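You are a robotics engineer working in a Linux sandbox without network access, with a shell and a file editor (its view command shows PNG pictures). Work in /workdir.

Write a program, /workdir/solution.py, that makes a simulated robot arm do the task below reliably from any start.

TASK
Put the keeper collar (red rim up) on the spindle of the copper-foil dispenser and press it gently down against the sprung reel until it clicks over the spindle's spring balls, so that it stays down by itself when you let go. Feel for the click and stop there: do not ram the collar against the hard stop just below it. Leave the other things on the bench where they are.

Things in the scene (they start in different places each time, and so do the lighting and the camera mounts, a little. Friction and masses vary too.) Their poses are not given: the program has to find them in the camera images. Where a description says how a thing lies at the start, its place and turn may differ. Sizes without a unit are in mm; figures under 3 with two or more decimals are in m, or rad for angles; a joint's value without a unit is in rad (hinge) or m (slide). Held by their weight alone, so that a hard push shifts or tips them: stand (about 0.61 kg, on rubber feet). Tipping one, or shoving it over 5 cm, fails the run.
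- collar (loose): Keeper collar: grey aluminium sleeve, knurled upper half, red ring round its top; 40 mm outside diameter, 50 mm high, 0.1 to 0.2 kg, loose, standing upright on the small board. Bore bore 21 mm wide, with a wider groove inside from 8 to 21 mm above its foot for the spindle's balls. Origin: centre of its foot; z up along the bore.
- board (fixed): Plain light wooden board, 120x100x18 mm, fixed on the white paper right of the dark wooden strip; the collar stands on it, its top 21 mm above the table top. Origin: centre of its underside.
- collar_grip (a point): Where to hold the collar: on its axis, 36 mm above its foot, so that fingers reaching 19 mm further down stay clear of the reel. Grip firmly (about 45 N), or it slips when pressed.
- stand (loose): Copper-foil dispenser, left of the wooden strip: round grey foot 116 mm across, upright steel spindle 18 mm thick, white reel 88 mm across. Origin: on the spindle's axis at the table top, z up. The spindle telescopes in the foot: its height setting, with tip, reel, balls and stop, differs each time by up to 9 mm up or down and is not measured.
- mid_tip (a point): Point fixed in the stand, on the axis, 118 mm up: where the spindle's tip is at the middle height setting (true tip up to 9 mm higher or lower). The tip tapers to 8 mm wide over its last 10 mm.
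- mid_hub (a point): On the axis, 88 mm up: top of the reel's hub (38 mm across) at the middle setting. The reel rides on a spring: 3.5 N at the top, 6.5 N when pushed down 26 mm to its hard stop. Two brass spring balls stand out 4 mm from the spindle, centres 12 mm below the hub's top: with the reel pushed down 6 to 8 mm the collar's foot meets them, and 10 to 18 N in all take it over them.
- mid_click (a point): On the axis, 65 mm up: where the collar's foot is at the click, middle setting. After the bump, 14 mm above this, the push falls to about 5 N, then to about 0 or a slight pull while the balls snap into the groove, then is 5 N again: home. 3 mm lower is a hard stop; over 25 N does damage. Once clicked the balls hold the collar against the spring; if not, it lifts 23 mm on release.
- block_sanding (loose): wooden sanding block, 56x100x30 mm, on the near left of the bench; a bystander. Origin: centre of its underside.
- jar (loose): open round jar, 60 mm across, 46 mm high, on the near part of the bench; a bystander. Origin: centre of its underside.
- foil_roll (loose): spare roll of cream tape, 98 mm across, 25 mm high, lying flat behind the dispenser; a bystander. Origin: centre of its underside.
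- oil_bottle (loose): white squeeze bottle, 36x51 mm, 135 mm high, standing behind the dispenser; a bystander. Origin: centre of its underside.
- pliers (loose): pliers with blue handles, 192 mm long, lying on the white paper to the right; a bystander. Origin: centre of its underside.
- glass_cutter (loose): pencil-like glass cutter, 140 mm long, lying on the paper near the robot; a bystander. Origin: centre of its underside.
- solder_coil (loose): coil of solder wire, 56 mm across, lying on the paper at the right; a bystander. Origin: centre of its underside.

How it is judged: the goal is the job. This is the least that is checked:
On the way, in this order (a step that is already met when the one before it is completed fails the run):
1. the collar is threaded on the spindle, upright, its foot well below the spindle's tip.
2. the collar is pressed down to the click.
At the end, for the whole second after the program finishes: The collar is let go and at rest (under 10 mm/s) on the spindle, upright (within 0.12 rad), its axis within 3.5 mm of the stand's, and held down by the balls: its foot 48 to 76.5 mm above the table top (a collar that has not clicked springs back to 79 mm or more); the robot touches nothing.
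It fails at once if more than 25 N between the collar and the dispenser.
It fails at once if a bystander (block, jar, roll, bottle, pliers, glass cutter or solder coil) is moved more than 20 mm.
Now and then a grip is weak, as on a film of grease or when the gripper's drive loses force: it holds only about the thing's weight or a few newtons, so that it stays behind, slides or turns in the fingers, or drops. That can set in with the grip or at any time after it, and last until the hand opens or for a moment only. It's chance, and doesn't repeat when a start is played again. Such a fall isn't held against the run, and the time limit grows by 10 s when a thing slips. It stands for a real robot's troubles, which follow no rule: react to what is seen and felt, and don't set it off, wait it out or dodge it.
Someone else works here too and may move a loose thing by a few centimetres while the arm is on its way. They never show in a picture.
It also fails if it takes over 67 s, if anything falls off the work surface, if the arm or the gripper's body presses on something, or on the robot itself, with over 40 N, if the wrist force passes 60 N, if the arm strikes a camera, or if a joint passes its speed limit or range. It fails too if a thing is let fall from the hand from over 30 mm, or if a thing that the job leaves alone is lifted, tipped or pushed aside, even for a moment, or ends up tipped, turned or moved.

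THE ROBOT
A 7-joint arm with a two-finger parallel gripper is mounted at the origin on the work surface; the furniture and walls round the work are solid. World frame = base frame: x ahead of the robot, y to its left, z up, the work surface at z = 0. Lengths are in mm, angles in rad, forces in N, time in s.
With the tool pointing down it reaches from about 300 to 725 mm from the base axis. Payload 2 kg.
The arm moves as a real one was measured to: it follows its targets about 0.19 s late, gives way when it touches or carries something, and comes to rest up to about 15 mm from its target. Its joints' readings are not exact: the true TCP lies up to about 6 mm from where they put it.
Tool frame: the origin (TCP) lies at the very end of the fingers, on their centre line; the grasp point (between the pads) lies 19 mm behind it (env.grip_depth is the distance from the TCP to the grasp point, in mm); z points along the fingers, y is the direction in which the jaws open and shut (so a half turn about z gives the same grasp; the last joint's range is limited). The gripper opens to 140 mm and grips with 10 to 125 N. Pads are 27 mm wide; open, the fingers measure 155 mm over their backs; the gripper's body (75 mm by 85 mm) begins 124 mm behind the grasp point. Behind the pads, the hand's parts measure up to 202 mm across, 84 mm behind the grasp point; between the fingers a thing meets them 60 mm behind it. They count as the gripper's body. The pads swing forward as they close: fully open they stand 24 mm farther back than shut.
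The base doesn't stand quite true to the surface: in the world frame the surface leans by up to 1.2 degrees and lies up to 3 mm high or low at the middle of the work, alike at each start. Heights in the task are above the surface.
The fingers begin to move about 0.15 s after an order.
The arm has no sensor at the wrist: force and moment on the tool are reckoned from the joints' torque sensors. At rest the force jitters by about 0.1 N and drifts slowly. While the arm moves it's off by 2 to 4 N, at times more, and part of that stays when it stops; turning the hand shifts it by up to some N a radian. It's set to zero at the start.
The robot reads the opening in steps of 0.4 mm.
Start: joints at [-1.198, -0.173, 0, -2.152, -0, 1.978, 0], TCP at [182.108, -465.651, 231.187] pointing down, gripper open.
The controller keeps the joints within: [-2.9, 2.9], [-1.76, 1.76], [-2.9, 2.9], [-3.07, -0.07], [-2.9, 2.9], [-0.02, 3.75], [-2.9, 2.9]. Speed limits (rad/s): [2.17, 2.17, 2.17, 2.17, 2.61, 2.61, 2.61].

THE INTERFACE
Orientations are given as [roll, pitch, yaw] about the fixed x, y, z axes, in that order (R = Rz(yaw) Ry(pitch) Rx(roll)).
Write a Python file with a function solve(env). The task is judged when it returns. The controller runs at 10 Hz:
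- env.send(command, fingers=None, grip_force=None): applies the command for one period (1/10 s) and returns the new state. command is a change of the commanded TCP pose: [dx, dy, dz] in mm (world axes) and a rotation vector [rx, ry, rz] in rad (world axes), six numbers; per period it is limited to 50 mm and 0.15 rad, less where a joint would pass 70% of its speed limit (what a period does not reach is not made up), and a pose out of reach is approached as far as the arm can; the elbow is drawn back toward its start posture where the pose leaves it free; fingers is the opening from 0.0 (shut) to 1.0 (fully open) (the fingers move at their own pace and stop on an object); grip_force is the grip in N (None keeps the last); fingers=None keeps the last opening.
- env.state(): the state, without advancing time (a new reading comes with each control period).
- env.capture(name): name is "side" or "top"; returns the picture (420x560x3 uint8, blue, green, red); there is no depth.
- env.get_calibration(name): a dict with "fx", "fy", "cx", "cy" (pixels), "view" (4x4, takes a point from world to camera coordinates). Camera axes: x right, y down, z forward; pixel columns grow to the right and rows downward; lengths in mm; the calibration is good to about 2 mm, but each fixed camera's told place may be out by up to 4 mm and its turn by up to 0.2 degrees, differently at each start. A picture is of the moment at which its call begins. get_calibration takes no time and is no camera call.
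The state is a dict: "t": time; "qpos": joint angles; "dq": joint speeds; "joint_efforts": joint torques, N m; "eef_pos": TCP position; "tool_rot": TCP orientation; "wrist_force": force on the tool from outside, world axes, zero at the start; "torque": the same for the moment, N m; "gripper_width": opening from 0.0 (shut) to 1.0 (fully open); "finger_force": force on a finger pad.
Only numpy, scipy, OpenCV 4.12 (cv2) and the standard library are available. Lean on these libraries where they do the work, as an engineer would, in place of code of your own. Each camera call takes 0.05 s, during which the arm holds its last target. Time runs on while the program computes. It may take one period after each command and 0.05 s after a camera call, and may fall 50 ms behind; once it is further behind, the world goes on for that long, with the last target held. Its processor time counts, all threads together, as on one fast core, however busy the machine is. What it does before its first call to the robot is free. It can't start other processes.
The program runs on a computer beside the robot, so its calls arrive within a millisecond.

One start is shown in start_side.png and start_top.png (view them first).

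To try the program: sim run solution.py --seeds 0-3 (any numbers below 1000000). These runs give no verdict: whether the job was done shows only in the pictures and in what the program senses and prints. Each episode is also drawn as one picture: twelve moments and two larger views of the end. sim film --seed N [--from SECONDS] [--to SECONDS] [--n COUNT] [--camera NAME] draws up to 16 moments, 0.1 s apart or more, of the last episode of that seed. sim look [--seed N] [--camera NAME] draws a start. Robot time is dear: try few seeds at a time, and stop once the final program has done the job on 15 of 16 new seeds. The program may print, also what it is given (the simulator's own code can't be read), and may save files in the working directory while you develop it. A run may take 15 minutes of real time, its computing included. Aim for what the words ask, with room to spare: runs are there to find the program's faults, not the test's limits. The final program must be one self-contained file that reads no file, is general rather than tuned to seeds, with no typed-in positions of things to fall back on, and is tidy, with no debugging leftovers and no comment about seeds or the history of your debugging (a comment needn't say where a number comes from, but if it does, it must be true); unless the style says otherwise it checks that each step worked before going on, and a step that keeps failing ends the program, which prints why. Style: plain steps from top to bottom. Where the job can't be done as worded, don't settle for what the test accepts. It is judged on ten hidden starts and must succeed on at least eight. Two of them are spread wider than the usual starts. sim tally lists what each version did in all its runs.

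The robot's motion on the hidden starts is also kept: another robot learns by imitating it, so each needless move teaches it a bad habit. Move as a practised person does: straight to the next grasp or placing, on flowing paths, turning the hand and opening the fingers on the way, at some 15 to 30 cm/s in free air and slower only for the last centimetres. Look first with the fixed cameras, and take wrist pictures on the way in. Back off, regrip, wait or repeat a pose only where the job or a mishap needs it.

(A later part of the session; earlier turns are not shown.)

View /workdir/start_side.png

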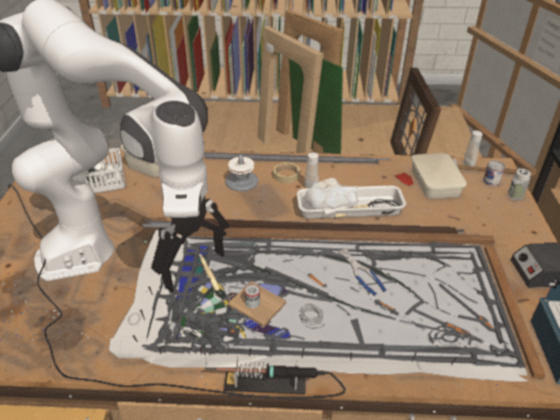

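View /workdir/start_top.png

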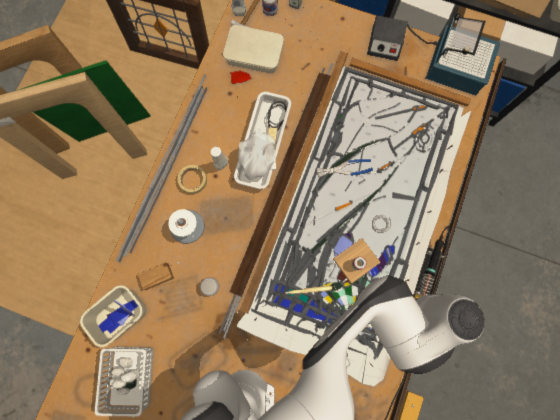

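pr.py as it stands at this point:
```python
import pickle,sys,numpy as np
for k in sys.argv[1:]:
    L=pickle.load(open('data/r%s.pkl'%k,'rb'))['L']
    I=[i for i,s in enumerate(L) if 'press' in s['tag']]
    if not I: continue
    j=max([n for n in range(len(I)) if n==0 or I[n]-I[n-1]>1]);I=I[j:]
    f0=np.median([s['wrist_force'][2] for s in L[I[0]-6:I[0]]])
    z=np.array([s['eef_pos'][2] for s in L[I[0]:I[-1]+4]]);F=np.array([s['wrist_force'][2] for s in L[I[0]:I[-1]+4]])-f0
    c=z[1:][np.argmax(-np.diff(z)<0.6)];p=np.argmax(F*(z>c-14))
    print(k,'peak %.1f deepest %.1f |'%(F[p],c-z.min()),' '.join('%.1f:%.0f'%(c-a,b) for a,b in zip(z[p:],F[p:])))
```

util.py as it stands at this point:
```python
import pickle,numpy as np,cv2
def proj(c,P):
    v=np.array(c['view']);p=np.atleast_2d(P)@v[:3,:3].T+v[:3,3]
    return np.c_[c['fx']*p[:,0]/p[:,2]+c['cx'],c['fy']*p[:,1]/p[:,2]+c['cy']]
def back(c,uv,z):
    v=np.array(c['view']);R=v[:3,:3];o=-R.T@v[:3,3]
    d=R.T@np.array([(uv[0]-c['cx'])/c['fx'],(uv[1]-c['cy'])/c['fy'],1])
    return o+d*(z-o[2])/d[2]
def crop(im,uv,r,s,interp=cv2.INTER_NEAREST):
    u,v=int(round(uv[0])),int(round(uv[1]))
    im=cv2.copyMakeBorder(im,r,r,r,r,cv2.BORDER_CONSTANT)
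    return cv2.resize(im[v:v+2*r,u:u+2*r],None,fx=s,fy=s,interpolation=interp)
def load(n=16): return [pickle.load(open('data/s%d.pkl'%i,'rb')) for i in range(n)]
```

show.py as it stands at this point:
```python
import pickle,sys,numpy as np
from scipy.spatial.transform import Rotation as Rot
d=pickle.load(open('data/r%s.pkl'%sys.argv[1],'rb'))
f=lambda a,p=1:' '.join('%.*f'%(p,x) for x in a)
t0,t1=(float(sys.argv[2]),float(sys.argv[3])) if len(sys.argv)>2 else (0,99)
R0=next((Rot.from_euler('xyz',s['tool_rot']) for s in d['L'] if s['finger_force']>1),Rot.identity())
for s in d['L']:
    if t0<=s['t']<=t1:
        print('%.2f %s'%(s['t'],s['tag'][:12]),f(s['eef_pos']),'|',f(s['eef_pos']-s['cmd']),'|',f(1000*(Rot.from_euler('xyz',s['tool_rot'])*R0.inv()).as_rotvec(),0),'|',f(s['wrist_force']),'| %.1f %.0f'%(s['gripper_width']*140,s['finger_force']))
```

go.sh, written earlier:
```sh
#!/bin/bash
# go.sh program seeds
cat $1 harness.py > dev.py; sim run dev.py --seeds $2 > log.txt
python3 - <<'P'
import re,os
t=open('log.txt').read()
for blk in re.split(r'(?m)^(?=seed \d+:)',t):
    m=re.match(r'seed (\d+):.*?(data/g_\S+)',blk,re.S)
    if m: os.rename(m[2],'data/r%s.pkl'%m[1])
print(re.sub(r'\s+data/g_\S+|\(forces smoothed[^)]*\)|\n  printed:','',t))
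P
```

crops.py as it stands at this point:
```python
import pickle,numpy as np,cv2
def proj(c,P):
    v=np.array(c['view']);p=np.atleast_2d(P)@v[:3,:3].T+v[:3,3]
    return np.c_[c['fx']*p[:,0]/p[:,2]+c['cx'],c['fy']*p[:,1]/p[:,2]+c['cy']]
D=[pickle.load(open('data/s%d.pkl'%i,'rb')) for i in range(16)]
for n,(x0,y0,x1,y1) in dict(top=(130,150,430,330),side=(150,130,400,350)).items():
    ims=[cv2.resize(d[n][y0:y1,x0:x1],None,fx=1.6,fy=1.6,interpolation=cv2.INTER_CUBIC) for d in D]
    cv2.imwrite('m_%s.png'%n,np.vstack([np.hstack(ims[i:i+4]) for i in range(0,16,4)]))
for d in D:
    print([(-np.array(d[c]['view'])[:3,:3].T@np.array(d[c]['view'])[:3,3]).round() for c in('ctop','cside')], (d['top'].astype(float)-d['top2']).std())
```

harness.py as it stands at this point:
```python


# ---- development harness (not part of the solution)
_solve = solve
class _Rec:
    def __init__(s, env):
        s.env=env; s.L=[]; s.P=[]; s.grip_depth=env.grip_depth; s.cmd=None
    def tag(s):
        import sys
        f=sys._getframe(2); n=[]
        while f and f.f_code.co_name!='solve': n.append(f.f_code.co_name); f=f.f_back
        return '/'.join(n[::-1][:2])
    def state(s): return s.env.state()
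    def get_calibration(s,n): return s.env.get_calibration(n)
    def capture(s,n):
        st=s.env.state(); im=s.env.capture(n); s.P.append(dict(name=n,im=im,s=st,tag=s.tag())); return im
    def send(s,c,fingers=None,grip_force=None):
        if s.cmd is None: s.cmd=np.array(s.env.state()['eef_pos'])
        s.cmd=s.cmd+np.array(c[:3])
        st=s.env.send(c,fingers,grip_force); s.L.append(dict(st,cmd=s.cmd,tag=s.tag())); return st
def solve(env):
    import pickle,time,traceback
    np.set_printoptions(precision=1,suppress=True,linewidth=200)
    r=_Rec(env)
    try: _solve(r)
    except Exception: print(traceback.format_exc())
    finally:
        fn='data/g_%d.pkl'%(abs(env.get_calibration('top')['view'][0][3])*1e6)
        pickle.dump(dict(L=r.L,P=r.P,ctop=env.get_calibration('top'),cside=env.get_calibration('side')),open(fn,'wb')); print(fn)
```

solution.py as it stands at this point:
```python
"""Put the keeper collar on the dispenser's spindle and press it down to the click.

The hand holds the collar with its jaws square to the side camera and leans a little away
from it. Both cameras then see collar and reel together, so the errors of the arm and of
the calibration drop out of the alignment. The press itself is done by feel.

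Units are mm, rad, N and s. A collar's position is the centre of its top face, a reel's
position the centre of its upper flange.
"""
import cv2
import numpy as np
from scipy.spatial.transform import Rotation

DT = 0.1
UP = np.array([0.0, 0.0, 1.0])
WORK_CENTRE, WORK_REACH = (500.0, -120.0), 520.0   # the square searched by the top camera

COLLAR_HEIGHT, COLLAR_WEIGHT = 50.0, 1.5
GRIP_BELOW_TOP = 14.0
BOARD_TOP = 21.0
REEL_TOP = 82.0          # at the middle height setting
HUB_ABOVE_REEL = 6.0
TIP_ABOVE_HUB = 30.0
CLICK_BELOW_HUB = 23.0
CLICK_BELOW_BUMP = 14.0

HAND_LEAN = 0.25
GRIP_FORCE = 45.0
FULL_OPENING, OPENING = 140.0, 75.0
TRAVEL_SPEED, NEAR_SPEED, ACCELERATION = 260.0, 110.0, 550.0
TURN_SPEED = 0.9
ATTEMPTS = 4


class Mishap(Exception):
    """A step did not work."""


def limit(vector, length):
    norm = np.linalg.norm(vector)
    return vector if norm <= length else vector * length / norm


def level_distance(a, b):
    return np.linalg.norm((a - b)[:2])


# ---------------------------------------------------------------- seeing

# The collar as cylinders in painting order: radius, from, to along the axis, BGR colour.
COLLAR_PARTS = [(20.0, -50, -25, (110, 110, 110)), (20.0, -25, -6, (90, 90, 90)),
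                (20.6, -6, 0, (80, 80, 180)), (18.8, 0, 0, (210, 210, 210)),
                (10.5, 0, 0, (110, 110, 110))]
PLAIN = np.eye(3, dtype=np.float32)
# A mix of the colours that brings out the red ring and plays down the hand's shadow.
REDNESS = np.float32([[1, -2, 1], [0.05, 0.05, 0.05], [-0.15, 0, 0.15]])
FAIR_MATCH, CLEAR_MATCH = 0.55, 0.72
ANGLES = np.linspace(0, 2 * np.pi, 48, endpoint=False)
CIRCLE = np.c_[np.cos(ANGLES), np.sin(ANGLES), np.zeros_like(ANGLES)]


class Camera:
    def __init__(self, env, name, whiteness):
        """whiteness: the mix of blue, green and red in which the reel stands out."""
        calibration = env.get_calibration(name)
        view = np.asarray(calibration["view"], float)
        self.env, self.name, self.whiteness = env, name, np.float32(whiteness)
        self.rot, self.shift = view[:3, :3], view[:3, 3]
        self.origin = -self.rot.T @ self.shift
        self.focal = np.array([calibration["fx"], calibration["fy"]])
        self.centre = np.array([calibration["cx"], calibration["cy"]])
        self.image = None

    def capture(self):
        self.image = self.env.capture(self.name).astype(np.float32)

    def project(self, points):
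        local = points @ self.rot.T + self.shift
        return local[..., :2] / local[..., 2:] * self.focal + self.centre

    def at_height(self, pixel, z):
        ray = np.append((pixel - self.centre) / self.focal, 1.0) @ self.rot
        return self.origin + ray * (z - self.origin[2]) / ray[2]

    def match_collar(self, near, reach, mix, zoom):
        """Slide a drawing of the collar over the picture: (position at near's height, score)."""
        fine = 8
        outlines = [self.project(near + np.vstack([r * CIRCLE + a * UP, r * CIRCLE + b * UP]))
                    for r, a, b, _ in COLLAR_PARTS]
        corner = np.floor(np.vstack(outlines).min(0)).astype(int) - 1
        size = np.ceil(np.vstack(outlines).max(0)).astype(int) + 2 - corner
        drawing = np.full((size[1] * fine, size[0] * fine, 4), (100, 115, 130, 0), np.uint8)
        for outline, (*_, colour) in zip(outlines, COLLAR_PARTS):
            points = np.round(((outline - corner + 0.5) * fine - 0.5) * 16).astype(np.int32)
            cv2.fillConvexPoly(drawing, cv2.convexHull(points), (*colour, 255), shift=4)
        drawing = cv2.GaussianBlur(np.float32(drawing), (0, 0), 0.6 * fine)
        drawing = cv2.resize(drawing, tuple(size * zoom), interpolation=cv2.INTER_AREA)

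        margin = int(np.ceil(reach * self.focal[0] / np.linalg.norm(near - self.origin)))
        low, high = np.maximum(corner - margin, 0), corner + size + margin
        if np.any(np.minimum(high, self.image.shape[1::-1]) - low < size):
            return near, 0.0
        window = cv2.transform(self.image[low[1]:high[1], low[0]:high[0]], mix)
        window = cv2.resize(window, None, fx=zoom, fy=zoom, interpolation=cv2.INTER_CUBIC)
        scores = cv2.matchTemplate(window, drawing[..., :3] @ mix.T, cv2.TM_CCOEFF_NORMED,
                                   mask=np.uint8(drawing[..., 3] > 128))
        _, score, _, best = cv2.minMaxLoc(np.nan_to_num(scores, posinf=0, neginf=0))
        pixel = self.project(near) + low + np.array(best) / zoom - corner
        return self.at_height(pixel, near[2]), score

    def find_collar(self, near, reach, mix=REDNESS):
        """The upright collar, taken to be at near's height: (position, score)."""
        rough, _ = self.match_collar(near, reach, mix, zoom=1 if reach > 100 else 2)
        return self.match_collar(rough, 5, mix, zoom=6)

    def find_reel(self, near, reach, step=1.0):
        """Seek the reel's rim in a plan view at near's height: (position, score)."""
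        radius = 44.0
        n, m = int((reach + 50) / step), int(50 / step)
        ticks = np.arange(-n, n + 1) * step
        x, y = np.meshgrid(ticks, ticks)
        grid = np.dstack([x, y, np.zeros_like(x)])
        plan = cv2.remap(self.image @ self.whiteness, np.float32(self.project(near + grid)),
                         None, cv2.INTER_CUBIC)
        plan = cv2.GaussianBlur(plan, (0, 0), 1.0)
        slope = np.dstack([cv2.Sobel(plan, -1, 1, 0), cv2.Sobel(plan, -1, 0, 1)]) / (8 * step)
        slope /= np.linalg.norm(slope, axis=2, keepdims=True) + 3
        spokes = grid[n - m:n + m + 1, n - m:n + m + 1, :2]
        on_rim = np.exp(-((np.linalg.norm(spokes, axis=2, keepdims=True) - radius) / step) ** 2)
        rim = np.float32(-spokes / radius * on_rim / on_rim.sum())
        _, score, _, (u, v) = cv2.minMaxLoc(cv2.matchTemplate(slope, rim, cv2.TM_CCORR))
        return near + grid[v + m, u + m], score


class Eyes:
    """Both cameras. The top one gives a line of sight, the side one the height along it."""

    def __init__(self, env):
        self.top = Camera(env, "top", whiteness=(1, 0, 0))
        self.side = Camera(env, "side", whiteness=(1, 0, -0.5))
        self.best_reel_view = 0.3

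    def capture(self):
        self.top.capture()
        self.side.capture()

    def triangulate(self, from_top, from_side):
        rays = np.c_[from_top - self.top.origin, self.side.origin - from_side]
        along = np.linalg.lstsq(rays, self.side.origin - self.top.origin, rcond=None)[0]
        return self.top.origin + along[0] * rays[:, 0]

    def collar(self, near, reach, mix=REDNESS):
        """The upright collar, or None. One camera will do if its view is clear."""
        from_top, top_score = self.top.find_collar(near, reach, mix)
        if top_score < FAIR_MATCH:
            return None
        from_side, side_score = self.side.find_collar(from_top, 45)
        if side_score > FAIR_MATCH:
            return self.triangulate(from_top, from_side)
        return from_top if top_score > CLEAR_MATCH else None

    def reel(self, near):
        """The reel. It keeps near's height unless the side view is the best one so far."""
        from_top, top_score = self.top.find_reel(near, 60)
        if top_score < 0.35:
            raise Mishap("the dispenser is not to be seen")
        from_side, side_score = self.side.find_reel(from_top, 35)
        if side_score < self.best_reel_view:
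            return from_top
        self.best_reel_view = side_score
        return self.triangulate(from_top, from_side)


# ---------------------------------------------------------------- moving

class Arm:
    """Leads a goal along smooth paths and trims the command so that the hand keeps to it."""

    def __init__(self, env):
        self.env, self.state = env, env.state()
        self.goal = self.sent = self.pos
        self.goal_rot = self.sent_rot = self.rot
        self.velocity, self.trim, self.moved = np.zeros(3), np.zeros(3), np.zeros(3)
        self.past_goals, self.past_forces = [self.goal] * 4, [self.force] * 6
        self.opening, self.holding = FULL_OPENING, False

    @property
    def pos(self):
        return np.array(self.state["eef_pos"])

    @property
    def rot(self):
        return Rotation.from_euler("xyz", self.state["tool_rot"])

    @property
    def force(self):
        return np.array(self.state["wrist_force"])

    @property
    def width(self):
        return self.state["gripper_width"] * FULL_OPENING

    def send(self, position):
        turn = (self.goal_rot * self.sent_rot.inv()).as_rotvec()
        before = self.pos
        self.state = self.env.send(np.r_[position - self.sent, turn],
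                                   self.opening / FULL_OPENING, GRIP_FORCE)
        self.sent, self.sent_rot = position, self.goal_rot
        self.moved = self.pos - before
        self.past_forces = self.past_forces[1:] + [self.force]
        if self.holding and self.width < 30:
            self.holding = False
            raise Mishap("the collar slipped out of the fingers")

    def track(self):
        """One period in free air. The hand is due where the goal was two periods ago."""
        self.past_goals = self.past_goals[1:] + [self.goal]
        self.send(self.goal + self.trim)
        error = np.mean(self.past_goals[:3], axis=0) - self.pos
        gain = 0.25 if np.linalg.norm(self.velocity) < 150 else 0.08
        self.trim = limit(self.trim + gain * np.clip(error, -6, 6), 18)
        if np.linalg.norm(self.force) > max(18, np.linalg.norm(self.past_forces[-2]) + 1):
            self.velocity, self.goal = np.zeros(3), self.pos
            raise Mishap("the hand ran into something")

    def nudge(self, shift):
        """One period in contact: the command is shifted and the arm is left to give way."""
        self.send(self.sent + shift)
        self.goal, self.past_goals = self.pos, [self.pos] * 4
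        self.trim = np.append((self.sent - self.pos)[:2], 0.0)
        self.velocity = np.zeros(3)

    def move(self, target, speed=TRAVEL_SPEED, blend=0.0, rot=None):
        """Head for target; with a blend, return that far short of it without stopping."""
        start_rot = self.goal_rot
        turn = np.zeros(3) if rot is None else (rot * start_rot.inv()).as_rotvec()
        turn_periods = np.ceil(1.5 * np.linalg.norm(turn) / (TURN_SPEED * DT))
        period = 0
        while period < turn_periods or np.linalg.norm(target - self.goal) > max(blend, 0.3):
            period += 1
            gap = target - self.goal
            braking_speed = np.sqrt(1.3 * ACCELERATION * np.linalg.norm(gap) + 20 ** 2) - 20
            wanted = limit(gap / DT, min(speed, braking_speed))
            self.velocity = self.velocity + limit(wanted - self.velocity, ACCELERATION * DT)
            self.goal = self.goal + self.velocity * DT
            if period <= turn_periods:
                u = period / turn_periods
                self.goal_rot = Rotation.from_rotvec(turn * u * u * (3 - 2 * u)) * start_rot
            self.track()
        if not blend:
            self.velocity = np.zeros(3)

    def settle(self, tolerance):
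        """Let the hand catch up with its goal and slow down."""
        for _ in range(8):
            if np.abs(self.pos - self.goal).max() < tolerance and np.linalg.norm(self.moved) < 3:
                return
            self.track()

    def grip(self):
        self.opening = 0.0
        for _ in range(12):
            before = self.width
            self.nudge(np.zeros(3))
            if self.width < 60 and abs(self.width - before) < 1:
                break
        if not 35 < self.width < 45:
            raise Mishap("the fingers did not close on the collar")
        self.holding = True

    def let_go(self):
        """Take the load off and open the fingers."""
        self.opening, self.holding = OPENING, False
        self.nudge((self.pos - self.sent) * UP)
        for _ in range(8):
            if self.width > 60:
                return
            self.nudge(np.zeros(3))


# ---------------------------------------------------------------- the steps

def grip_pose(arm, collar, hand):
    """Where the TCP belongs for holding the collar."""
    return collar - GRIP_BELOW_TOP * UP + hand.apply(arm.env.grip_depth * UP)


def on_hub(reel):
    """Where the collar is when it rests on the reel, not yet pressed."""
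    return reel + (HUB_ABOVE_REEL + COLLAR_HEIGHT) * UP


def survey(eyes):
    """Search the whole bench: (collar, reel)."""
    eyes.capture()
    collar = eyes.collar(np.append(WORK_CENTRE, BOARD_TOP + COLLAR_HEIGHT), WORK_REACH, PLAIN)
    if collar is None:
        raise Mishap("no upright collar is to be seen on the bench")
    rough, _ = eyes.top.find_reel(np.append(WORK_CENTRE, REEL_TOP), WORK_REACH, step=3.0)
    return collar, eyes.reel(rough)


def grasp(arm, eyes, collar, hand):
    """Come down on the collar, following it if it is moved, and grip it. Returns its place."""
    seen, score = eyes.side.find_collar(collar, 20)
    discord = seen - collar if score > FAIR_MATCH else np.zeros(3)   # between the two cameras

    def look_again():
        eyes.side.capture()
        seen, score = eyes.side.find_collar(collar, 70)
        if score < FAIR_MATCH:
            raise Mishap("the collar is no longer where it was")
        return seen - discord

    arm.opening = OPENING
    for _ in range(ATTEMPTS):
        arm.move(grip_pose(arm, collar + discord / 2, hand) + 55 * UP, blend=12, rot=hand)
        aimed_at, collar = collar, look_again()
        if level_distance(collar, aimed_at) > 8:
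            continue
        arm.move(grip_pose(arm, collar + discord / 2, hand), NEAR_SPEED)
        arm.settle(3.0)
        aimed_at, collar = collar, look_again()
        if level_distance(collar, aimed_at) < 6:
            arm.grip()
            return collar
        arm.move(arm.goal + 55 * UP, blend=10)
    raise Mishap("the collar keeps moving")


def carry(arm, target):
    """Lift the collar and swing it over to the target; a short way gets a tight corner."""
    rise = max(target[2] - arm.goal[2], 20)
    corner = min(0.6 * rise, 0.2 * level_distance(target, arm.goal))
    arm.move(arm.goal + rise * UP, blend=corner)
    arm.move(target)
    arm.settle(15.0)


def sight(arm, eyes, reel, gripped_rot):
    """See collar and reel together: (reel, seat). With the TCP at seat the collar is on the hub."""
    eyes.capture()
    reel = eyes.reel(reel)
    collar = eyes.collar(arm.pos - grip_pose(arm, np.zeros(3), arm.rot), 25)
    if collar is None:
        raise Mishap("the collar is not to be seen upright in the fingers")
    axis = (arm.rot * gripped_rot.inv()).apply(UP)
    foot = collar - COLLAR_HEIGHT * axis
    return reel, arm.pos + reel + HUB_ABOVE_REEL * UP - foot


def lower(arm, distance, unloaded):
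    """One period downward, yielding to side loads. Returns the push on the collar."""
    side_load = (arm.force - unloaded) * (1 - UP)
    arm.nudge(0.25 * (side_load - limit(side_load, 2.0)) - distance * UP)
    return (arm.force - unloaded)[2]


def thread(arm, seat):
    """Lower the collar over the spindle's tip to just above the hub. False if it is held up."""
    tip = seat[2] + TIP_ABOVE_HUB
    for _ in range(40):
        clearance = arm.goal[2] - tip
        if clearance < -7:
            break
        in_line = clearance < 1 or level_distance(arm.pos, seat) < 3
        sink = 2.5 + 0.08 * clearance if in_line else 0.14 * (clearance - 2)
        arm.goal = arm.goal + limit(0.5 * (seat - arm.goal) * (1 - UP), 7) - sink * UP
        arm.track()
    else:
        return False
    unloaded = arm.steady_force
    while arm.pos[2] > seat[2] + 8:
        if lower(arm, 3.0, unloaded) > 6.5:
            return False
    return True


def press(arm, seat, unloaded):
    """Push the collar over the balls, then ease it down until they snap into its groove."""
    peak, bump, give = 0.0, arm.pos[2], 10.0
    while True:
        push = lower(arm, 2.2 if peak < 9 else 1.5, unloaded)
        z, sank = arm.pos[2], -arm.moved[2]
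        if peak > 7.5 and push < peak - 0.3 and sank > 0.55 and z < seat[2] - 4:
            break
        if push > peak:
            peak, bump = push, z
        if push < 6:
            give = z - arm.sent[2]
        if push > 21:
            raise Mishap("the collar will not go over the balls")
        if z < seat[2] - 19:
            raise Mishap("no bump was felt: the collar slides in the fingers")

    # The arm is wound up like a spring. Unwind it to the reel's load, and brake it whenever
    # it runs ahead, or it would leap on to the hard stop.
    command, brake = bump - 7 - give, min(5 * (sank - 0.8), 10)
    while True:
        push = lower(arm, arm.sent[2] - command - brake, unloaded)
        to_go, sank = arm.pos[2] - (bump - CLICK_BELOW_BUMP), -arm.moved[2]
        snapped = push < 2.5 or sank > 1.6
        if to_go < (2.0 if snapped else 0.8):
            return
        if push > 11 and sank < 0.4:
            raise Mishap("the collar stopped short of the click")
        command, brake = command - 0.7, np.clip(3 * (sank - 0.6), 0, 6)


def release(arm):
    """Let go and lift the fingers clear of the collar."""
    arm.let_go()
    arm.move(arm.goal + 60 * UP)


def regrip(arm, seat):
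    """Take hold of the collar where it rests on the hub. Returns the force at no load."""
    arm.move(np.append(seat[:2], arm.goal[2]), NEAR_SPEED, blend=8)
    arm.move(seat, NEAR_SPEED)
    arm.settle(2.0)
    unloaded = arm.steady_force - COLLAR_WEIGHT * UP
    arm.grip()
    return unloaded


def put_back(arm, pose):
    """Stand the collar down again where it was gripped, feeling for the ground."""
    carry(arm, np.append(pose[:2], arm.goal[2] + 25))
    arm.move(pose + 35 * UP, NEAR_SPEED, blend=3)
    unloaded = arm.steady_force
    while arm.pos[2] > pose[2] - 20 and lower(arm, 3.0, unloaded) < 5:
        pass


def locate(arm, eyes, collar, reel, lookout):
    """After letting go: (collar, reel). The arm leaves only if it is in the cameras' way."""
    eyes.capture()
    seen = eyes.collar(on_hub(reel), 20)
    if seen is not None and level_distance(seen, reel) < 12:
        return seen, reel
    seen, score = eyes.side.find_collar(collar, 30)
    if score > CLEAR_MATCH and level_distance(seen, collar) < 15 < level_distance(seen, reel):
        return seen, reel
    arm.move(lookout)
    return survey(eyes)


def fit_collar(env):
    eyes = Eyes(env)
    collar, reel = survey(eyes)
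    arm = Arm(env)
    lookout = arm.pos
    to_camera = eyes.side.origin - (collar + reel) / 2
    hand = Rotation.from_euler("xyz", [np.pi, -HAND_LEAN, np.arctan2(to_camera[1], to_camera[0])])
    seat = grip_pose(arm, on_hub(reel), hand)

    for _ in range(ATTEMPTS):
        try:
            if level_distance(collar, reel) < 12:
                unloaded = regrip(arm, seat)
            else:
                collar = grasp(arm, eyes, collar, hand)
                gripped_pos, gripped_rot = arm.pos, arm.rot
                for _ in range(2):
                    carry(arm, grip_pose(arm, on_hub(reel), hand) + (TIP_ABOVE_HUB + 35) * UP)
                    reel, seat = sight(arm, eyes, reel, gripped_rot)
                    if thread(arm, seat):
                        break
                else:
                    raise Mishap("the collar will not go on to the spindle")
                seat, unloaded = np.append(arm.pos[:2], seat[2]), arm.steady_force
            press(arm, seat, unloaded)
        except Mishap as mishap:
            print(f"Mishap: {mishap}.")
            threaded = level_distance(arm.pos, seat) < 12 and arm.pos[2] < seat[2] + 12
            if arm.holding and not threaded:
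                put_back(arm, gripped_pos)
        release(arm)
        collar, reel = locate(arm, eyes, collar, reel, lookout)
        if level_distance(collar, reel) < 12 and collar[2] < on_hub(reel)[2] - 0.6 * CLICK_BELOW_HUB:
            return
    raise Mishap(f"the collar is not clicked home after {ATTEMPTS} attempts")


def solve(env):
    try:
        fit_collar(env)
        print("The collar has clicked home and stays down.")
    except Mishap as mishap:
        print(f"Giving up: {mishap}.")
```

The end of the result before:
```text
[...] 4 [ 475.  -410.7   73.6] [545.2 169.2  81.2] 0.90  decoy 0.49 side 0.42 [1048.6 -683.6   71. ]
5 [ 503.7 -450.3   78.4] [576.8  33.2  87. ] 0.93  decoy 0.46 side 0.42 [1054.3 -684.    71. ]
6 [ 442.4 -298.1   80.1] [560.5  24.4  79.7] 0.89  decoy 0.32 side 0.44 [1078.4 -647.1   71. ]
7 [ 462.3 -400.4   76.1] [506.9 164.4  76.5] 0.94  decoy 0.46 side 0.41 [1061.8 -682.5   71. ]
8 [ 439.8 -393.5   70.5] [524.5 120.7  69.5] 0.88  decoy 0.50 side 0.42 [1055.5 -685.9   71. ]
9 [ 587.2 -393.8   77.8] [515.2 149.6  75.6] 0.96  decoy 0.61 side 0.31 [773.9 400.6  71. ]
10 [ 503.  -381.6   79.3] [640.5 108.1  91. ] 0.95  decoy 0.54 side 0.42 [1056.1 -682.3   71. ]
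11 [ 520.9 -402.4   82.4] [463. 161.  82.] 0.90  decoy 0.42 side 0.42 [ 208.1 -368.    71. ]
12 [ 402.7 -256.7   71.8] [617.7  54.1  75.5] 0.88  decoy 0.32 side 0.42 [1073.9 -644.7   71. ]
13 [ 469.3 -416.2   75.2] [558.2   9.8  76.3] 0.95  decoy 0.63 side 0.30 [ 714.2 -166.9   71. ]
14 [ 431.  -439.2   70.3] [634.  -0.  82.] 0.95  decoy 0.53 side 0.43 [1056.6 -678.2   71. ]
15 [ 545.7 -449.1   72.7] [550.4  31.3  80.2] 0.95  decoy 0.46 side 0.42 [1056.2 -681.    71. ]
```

```bash
cd /workdir; python3 - <<'E'
s=open('solution.py').read()
def rep(a,b):
    global s
    assert s.count(a)==1,a
    s=s.replace(a,b)
rep("""    @property
    def width(self):""","""    @property
    def steady_force(self):
        return np.median(self.past_forces, axis=0)

    @property
    def width(self):""")
rep("def survey(eyes):","def survey(eyes, reel_height):")
rep("np.append(WORK_CENTRE, REEL_TOP)","np.append(WORK_CENTRE, reel_height)")
rep("""    arm.move(lookout)
    return survey(eyes)""","""    arm.move(np.append(arm.goal[:2], lookout[2]), blend=70)
    arm.move(lookout)
    return survey(eyes, reel[2])""")
rep("""    collar, reel = survey(eyes)
""","""    collar, reel = survey(eyes, REEL_TOP)
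    # The height that is seen and the one that follows from the board are about equally good.
    height = (collar[2] + BOARD_TOP + COLLAR_HEIGHT) / 2
    collar = eyes.top.at_height(eyes.top.project(collar), height)
""")
rep("""                collar = grasp(arm, eyes, collar, hand)
""","""                if level_distance(collar, reel) < 180:   # dropped by the dispenser: keep high
                    arm.move(np.append(collar[:2], lookout[2]), blend=40)
                collar = grasp(arm, eyes, collar, hand)
""")
open('solution.py','w').write(s)
E
cat > inject.py <<'E'


# ---- fault injection (development only)
_s0=solve
def solve(env):
    import pickle,glob
    v=env.get_calibration('top')['view'][0][3]
    seed=next(i for i in range(16) if abs(_V[i]-v)<1e-6)
    mode=MODES[seed]; print('inject',mode)
    send,cap=env.send,env.capture; st=dict(n=0,done=False,c=0)
    def who():
        import sys
        f=sys._getframe(2);n=[]
        while f: n.append(f.f_code.co_name);f=f.f_back
        return n
    def s2(c,f=None,g=None):
        if mode[0] in who() and not st['done']:
            st['n']+=1
            if mode[1]<=st['n']<mode[2]: f=0.305
        elif st['n']: st['done']=True
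        return send(c,f,g)
    def c2(n):
        im=cap(n);st['c']+=1
        if mode[0]=='moved' and st['c']<=2:
            cam=Camera(env,n,(1,0,0));p=np.array([450,-350,72.]);d=cam.project(p+[*mode[1:],0])-cam.project(p)
            im=cv2.warpAffine(im,np.float32([[1,0,d[0]],[0,1,d[1]]]),(560,420))
        return im
    env.send,env.capture=s2,c2
    if mode[0]=='offset':
        global sight
        s1=sight
        def sight(*a):
            r,s=s1(*a)
            if not st['done']: s=s+[*mode[1:],0];st['done']=True
            return r,s
    _s0(env)
import pickle
_V=[pickle.load(open('data/s%d.pkl'%i,'rb'))['ctop']['view'][0][3] for i in range(16)]
E
sed -i "s/return '\/'.join(n\[::-1\]\[:2\])/return '\/'.join(n[::-1][1:3])/" harness.py
(cat solution.py inject.py; echo "MODES={0:('carry',0,7),1:('carry',9,13),4:('carry',17,21),5:('press',3,99),6:('moved',25,-15),7:('offset',8,8),10:('carry',13,17)}") > inj.py; ./go.sh inj.py 0,1,4,5,6,7,10;  python3 pr.py 0 1 4 5 6 7 10
```

```text
seed 0: ran (18.09 s, 0.09 s of it while the program computed)
  peaks : {'wrist_N': 14.64, 'joint_speed': 0.62}
    inject ('carry', 0, 7)
    Mishap: the collar slipped out of the fingers.
    The collar has clicked home and stays down.
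seed 1: ran (9.69 s, 0.09 s of it while the program computed)
  peaks : {'wrist_N': 6.58, 'joint_speed': 0.62}
    inject ('carry', 9, 13)
    Mishap: the collar slipped out of the fingers.
    Giving up: no upright collar is to be seen on the bench.
seed 4: ran (11.09 s, 0.09 s of it while the program computed)
  peaks : {'wrist_N': 7.47, 'joint_speed': 0.63}
    inject ('carry', 17, 21)
    Mishap: the collar slipped out of the fingers.
    Giving up: no upright collar is to be seen on the bench.
seed 5: ran (18.59 s, 0.09 s of it while the program computed)
  peaks : {'wrist_N': 14.51, 'joint_speed': 0.59}
    inject ('press', 3, 99)
    Mishap: no bump was felt: the collar slides in the fingers.
    The collar has clicked home and stays down.
seed 6: ran (14.78 s, 0.13 s of it while the program computed)
  peaks : {'wrist_N': 14.01, 'joint_speed': 0.65}
    inject ('moved', 25, -15)
    The collar has clicked home and stays down.
seed 7: ran (17.79 s, 0.09 s of it while the program computed)
  peaks : {'wrist_N': 15.22, 'joint_speed': 0.62}
    inject ('offset', 8, 8)
    The collar has clicked home and stays down.
seed 10: ran (10.69 s, 0.09 s of it while the program computed)
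  peaks : {'wrist_N': 7.44, 'joint_speed': 0.62}
    inject ('carry', 13, 17)
    Mishap: the collar slipped out of the fingers.
    Giving up: no upright collar is to be seen on the bench.
seed 0 drawn, picture: /workdir/pics/film_43_0.png
seed 1 drawn, picture: /workdir/pics/film_43_1.png
seed 4 drawn, picture: /workdir/pics/film_43_4.png
seed 5 drawn, picture: /workdir/pics/film_43_5.png
seed 6 drawn, picture: /workdir/pics/film_43_6.png
seed 7 drawn, picture: /workdir/pics/film_43_7.png
seed 10 drawn, picture: /workdir/pics/film_43_10.png
7 run

0 peak 15.7 deepest 25.4 | 9.2:16 9.5:15 10.5:12 13.7:8 17.1:7 17.2:5 17.2:5 17.4:7 17.8:7 18.3:7 19.0:7 20.1:5 22.7:1 25.4:4 24.8:1 24.7:1
5 peak 14.0 deepest 25.2 | 10.0:14 11.5:11 16.5:7 20.4:2 21.1:1 21.1:2 21.9:2 24.8:4 25.2:4 25.1:-1 25.2:-1
6 peak 16.0 deepest 24.9 | 8.9:16 9.3:16 10.8:12 15.0:8 17.9:4 18.0:5 18.0:6 18.0:6 18.0:6 18.2:6 18.9:5 20.6:4 24.0:7 24.9:8 24.4:3 24.6:2
7 peak 15.8 deepest 24.9 | 9.3:16 9.6:15 11.0:12 15.7:8 19.5:3 20.1:2 20.1:3 20.5:4 22.7:2 24.9:5 24.4:2 24.4:2
```

```bash
cd /workdir; python3 - <<'E'
from util import *
r=[]
for k in (1,4,10):
    d=pickle.load(open('data/r%d.pkl'%k,'rb'));P=d['P']
    pickle.dump(dict(top=P[-2]['im'],side=P[-1]['im'],ctop=d['ctop'],cside=d['cside']),open('data/drop%d.pkl'%k,'wb'))
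    r.append(np.hstack([cv2.resize(P[-2]['im'][170:320,140:440],None,fx=3,fy=3,interpolation=cv2.INTER_CUBIC),cv2.resize(P[-1]['im'][150:300,100:400],None,fx=3,fy=3,interpolation=cv2.INTER_CUBIC)]))
cv2.imwrite('z.png',np.vstack(r))
E
```

View /workdir/z.png

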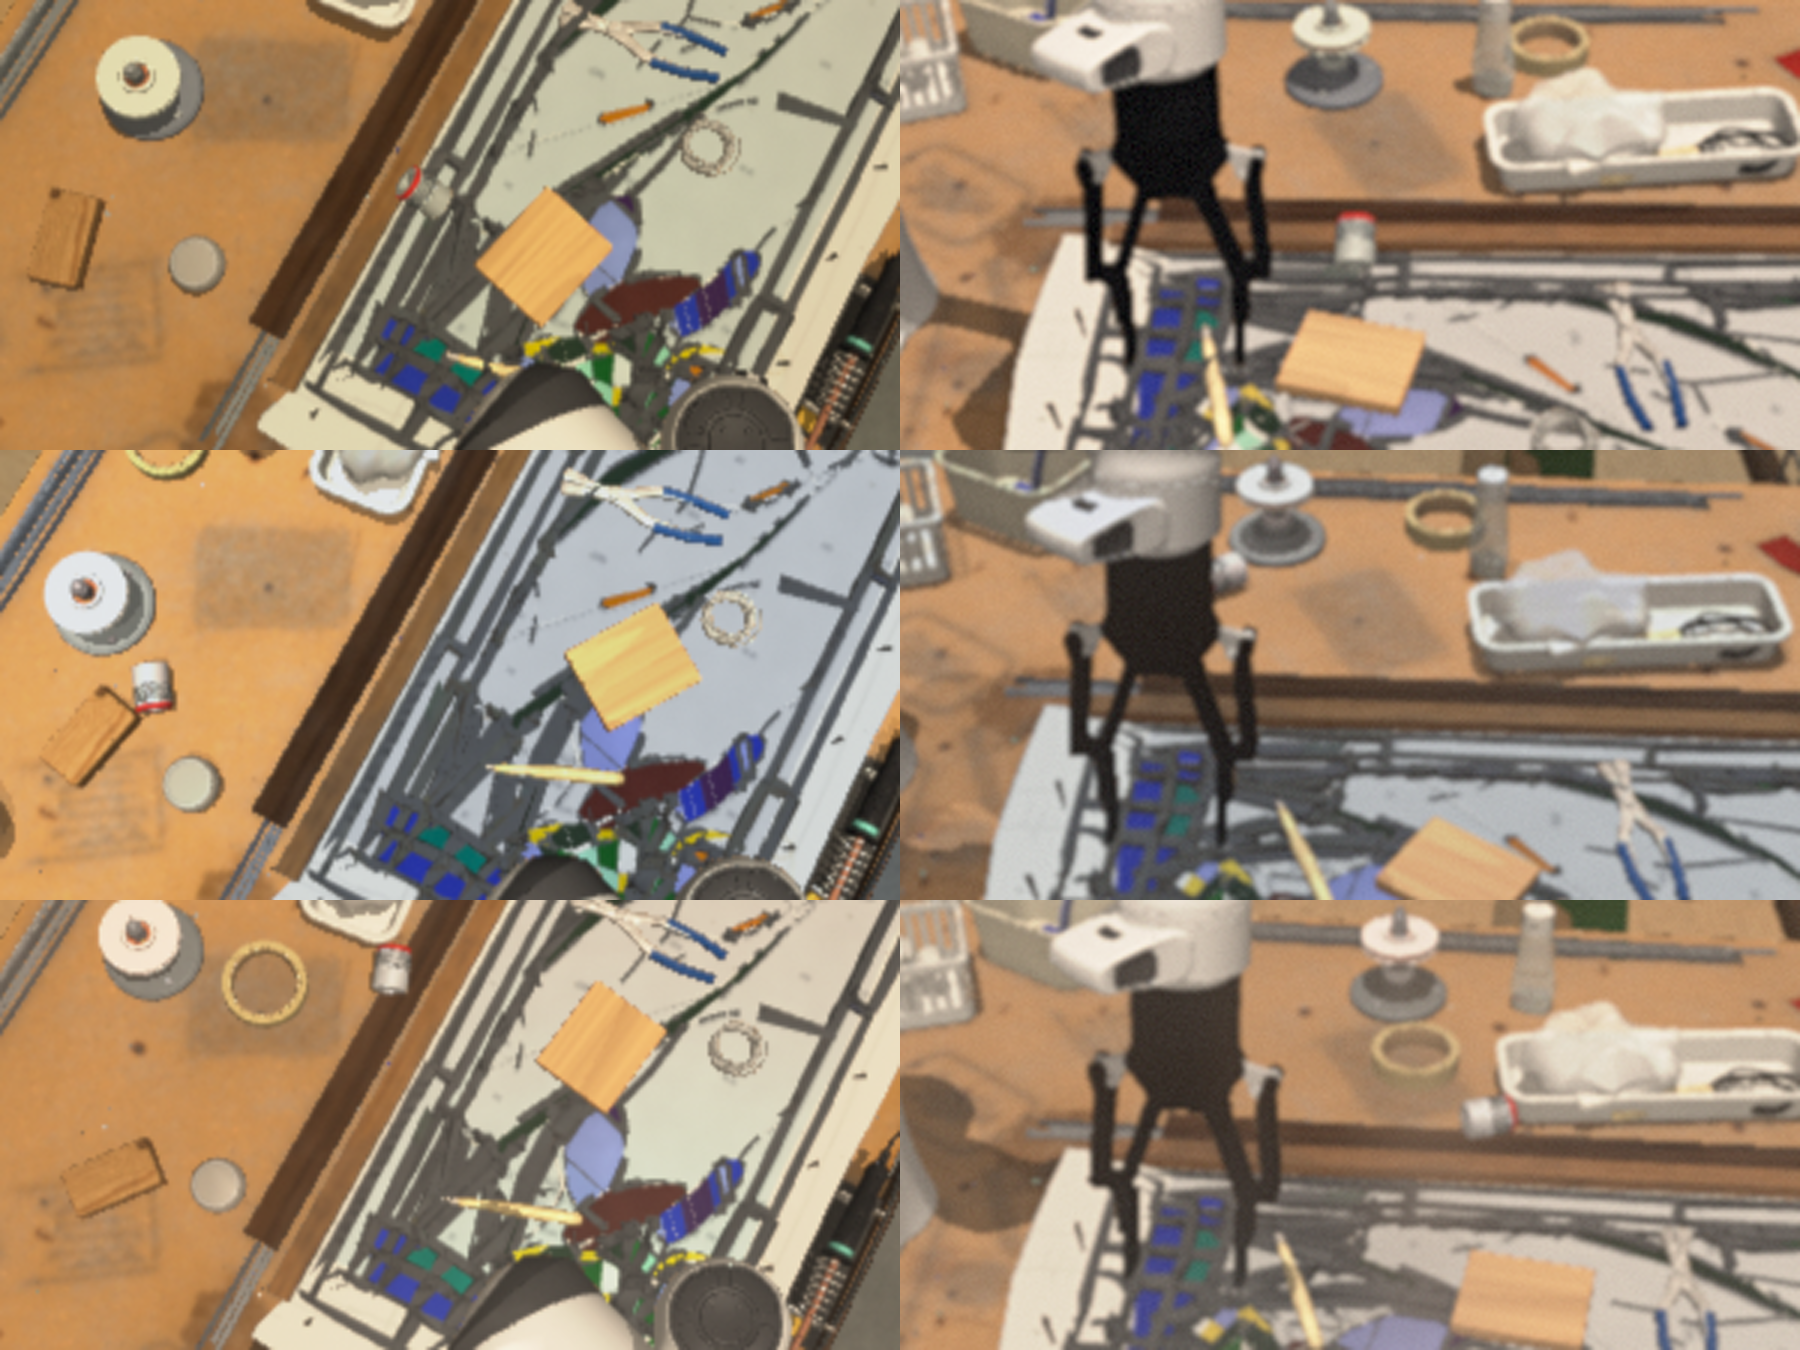

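```bash
cd /workdir; python3 - <<'E'
s=open('solution.py').read()
def rep(a,b):
    global s
    assert s.count(a)==1,a
    s=s.replace(a,b)
rep("np.clip(3 * (sank - 0.6), 0, 6)","np.clip(7 * (sank - 0.55), 0, 6)")
open('solution.py','w').write(s)
E
python3 show.py 7 3 14 | cut -d' ' -f1-5,14-19 | paste - - | column -t; ./go.sh solution.py 100-115 | grep -v drawn; python3 pr.py $(seq 100 115)
```

```text
seed 100: ran (14.11 s, 0.11 s of it while the program computed)
  peaks : {'wrist_N': 13.01, 'joint_speed': 0.64}
    The collar has clicked home and stays down.
seed 101: ran (14.61 s, 0.11 s of it while the program computed)
  peaks : {'wrist_N': 14.53, 'joint_speed': 0.6}
    The collar has clicked home and stays down.
seed 102: ran (14.11 s, 0.11 s of it while the program computed)
  peaks : {'wrist_N': 14.19, 'joint_speed': 0.62}; upsets: ['stand was moved 26 mm at 5.1 s']
    The collar has clicked home and stays down.
seed 103: ran (1.4 s)
  peaks : {'wrist_N': 0.04, 'joint_speed': 0.0}
    Giving up: no upright collar is to be seen on the bench.
seed 104: ran (13.89 s, 0.09 s of it while the program computed)
  peaks : {'wrist_N': 15.19, 'joint_speed': 0.64}
    The collar has clicked home and stays down.
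seed 105: ran (52.01 s, 0.11 s of it while the program computed)
  peaks : {'wrist_N': 6.94, 'joint_speed': 0.6}; upsets: ['stand was moved 29 mm at 5.7 s']
    Mishap: the dispenser is not to be seen.
    Mishap: the dispenser is not to be seen.
    Mishap: the dispenser is not to be seen.
    Mishap: the dispenser is not to be seen.
    Giving up: the collar is not clicked home after 4 attempts.
seed 106: ran (14.11 s, 0.11 s of it while the program computed)
  peaks : {'wrist_N': 13.69, 'joint_speed': 0.63}
    The collar has clicked home and stays down.
seed 107: ran (13.4 s, 0.1 s of it while the program computed)
  peaks : {'wrist_N': 13.05, 'joint_speed': 0.65}
    The collar has clicked home and stays down.
seed 108: ran (13.81 s, 0.11 s of it while the program computed)
  peaks : {'wrist_N': 13.66, 'joint_speed': 0.61}; upsets: ['stand was moved 27 mm at 5.4 s']
    The collar has clicked home and stays down.
seed 109: ran (13.91 s, 0.11 s of it while the program computed)
  peaks : {'wrist_N': 15.73, 'joint_speed': 0.65}
    The collar has clicked home and stays down.
seed 110: ran (14.6 s, 0.1 s of it while the program computed)
  peaks : {'wrist_N': 14.75, 'joint_speed': 0.62}
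    The collar has clicked home and stays down.
seed 111: ran (14.51 s, 0.11 s of it while the program computed)
  peaks : {'wrist_N': 14.71, 'joint_speed': 0.61}
    The collar has clicked home and stays down.
seed 112: ran (13.19 s, 0.09 s of it while the program computed)
  peaks : {'wrist_N': 14.02, 'joint_speed': 0.64}
    The collar has clicked home and stays down.
seed 113: ran (13.71 s, 0.11 s of it while the program computed)
  peaks : {'wrist_N': 13.77, 'joint_speed': 0.63}
    The collar has clicked home and stays down.
seed 114: ran (13.8 s, 0.1 s of it while the program computed)
  peaks : {'wrist_N': 13.41, 'joint_speed': 0.63}
    The collar has clicked home and stays down.
seed 115: ran (14.49 s, 0.09 s of it while the program computed)
  peaks : {'wrist_N': 13.46, 'joint_speed': 0.62}
    The collar has clicked home and stays down.
16 run

100 peak 15.4 deepest 24.5 | 9.7:15 10.4:14 12.8:9 16.3:8 17.1:6 17.1:7 17.2:8 17.9:7 18.8:7 20.1:5 22.0:2 24.5:4 24.3:1 24.2:2
101 peak 14.1 deepest 24.7 | 9.4:14 10.1:13 12.6:8 16.6:5 17.6:4 17.6:5 17.6:5 18.0:6 19.0:6 20.9:2 24.4:4 24.7:4 24.6:0 24.5:-1
102 peak 14.6 deepest 24.4 | 9.2:15 9.9:13 12.3:7 15.7:6 16.3:4 16.3:5 16.5:7 17.2:7 18.1:6 19.0:5 20.0:3 21.7:2 24.4:5 24.1:1 24.1:0
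104 peak 16.3 deepest 23.8 | 9.4:16 10.0:15 12.2:11 18.3:7 22.9:0 23.8:3 23.8:1 23.8:1
106 peak 14.4 deepest 24.7 | 9.4:14 9.6:14 10.3:13 12.9:8 16.5:6 17.3:5 17.3:6 17.3:7 17.7:6 18.5:6 19.8:4 22.1:2 24.7:5 24.2:2 24.1:0
107 peak 13.1 deepest 24.8 | 9.4:13 9.8:13 11.1:11 15.2:7 18.6:4 18.9:4 18.9:4 19.0:5 19.7:5 21.6:2 24.8:4 24.4:1 24.3:-0
108 peak 14.3 deepest 23.8 | 9.4:14 10.8:12 15.2:7 19.5:3 21.1:2 22.0:1 23.8:4 23.8:1 23.8:2
109 peak 16.4 deepest 21.6 | 9.2:16 9.7:15 11.9:11 17.7:8 21.2:2 21.5:1 21.6:2 21.6:3 21.5:3
110 peak 15.0 deepest 25.2 | 9.3:15 9.8:14 11.6:11 16.7:8 20.0:3 20.4:1 20.5:3 21.1:3 24.1:5 25.2:6 24.9:1 24.9:1
111 peak 15.8 deepest 25.0 | 9.5:16 9.9:15 11.3:13 15.7:8 19.1:6 19.3:5 19.3:5 19.4:6 20.2:6 22.2:3 25.0:5 24.5:1 24.5:1
112 peak 15.0 deepest 23.5 | 9.2:15 9.7:14 11.6:11 17.0:7 21.0:1 22.1:-1 23.1:-2 23.5:1 23.4:1
113 peak 13.6 deepest 24.7 | 10.0:14 11.8:11 17.1:8 20.7:3 21.2:2 21.3:2 22.3:1 24.7:4 24.3:0 24.2:0
114 peak 14.6 deepest 24.7 | 9.2:15 9.7:14 11.2:12 15.8:8 18.9:5 19.0:5 19.0:5 19.2:6 20.2:6 22.7:1 24.7:4 24.4:1 24.4:2
115 peak 14.0 deepest 24.7 | 9.5:14 10.0:13 11.9:10 16.9:6 19.6:3 19.7:3 19.7:3 19.9:5 20.9:4 23.6:2 24.7:5 24.4:0 24.4:1
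bash: column: command not found
```

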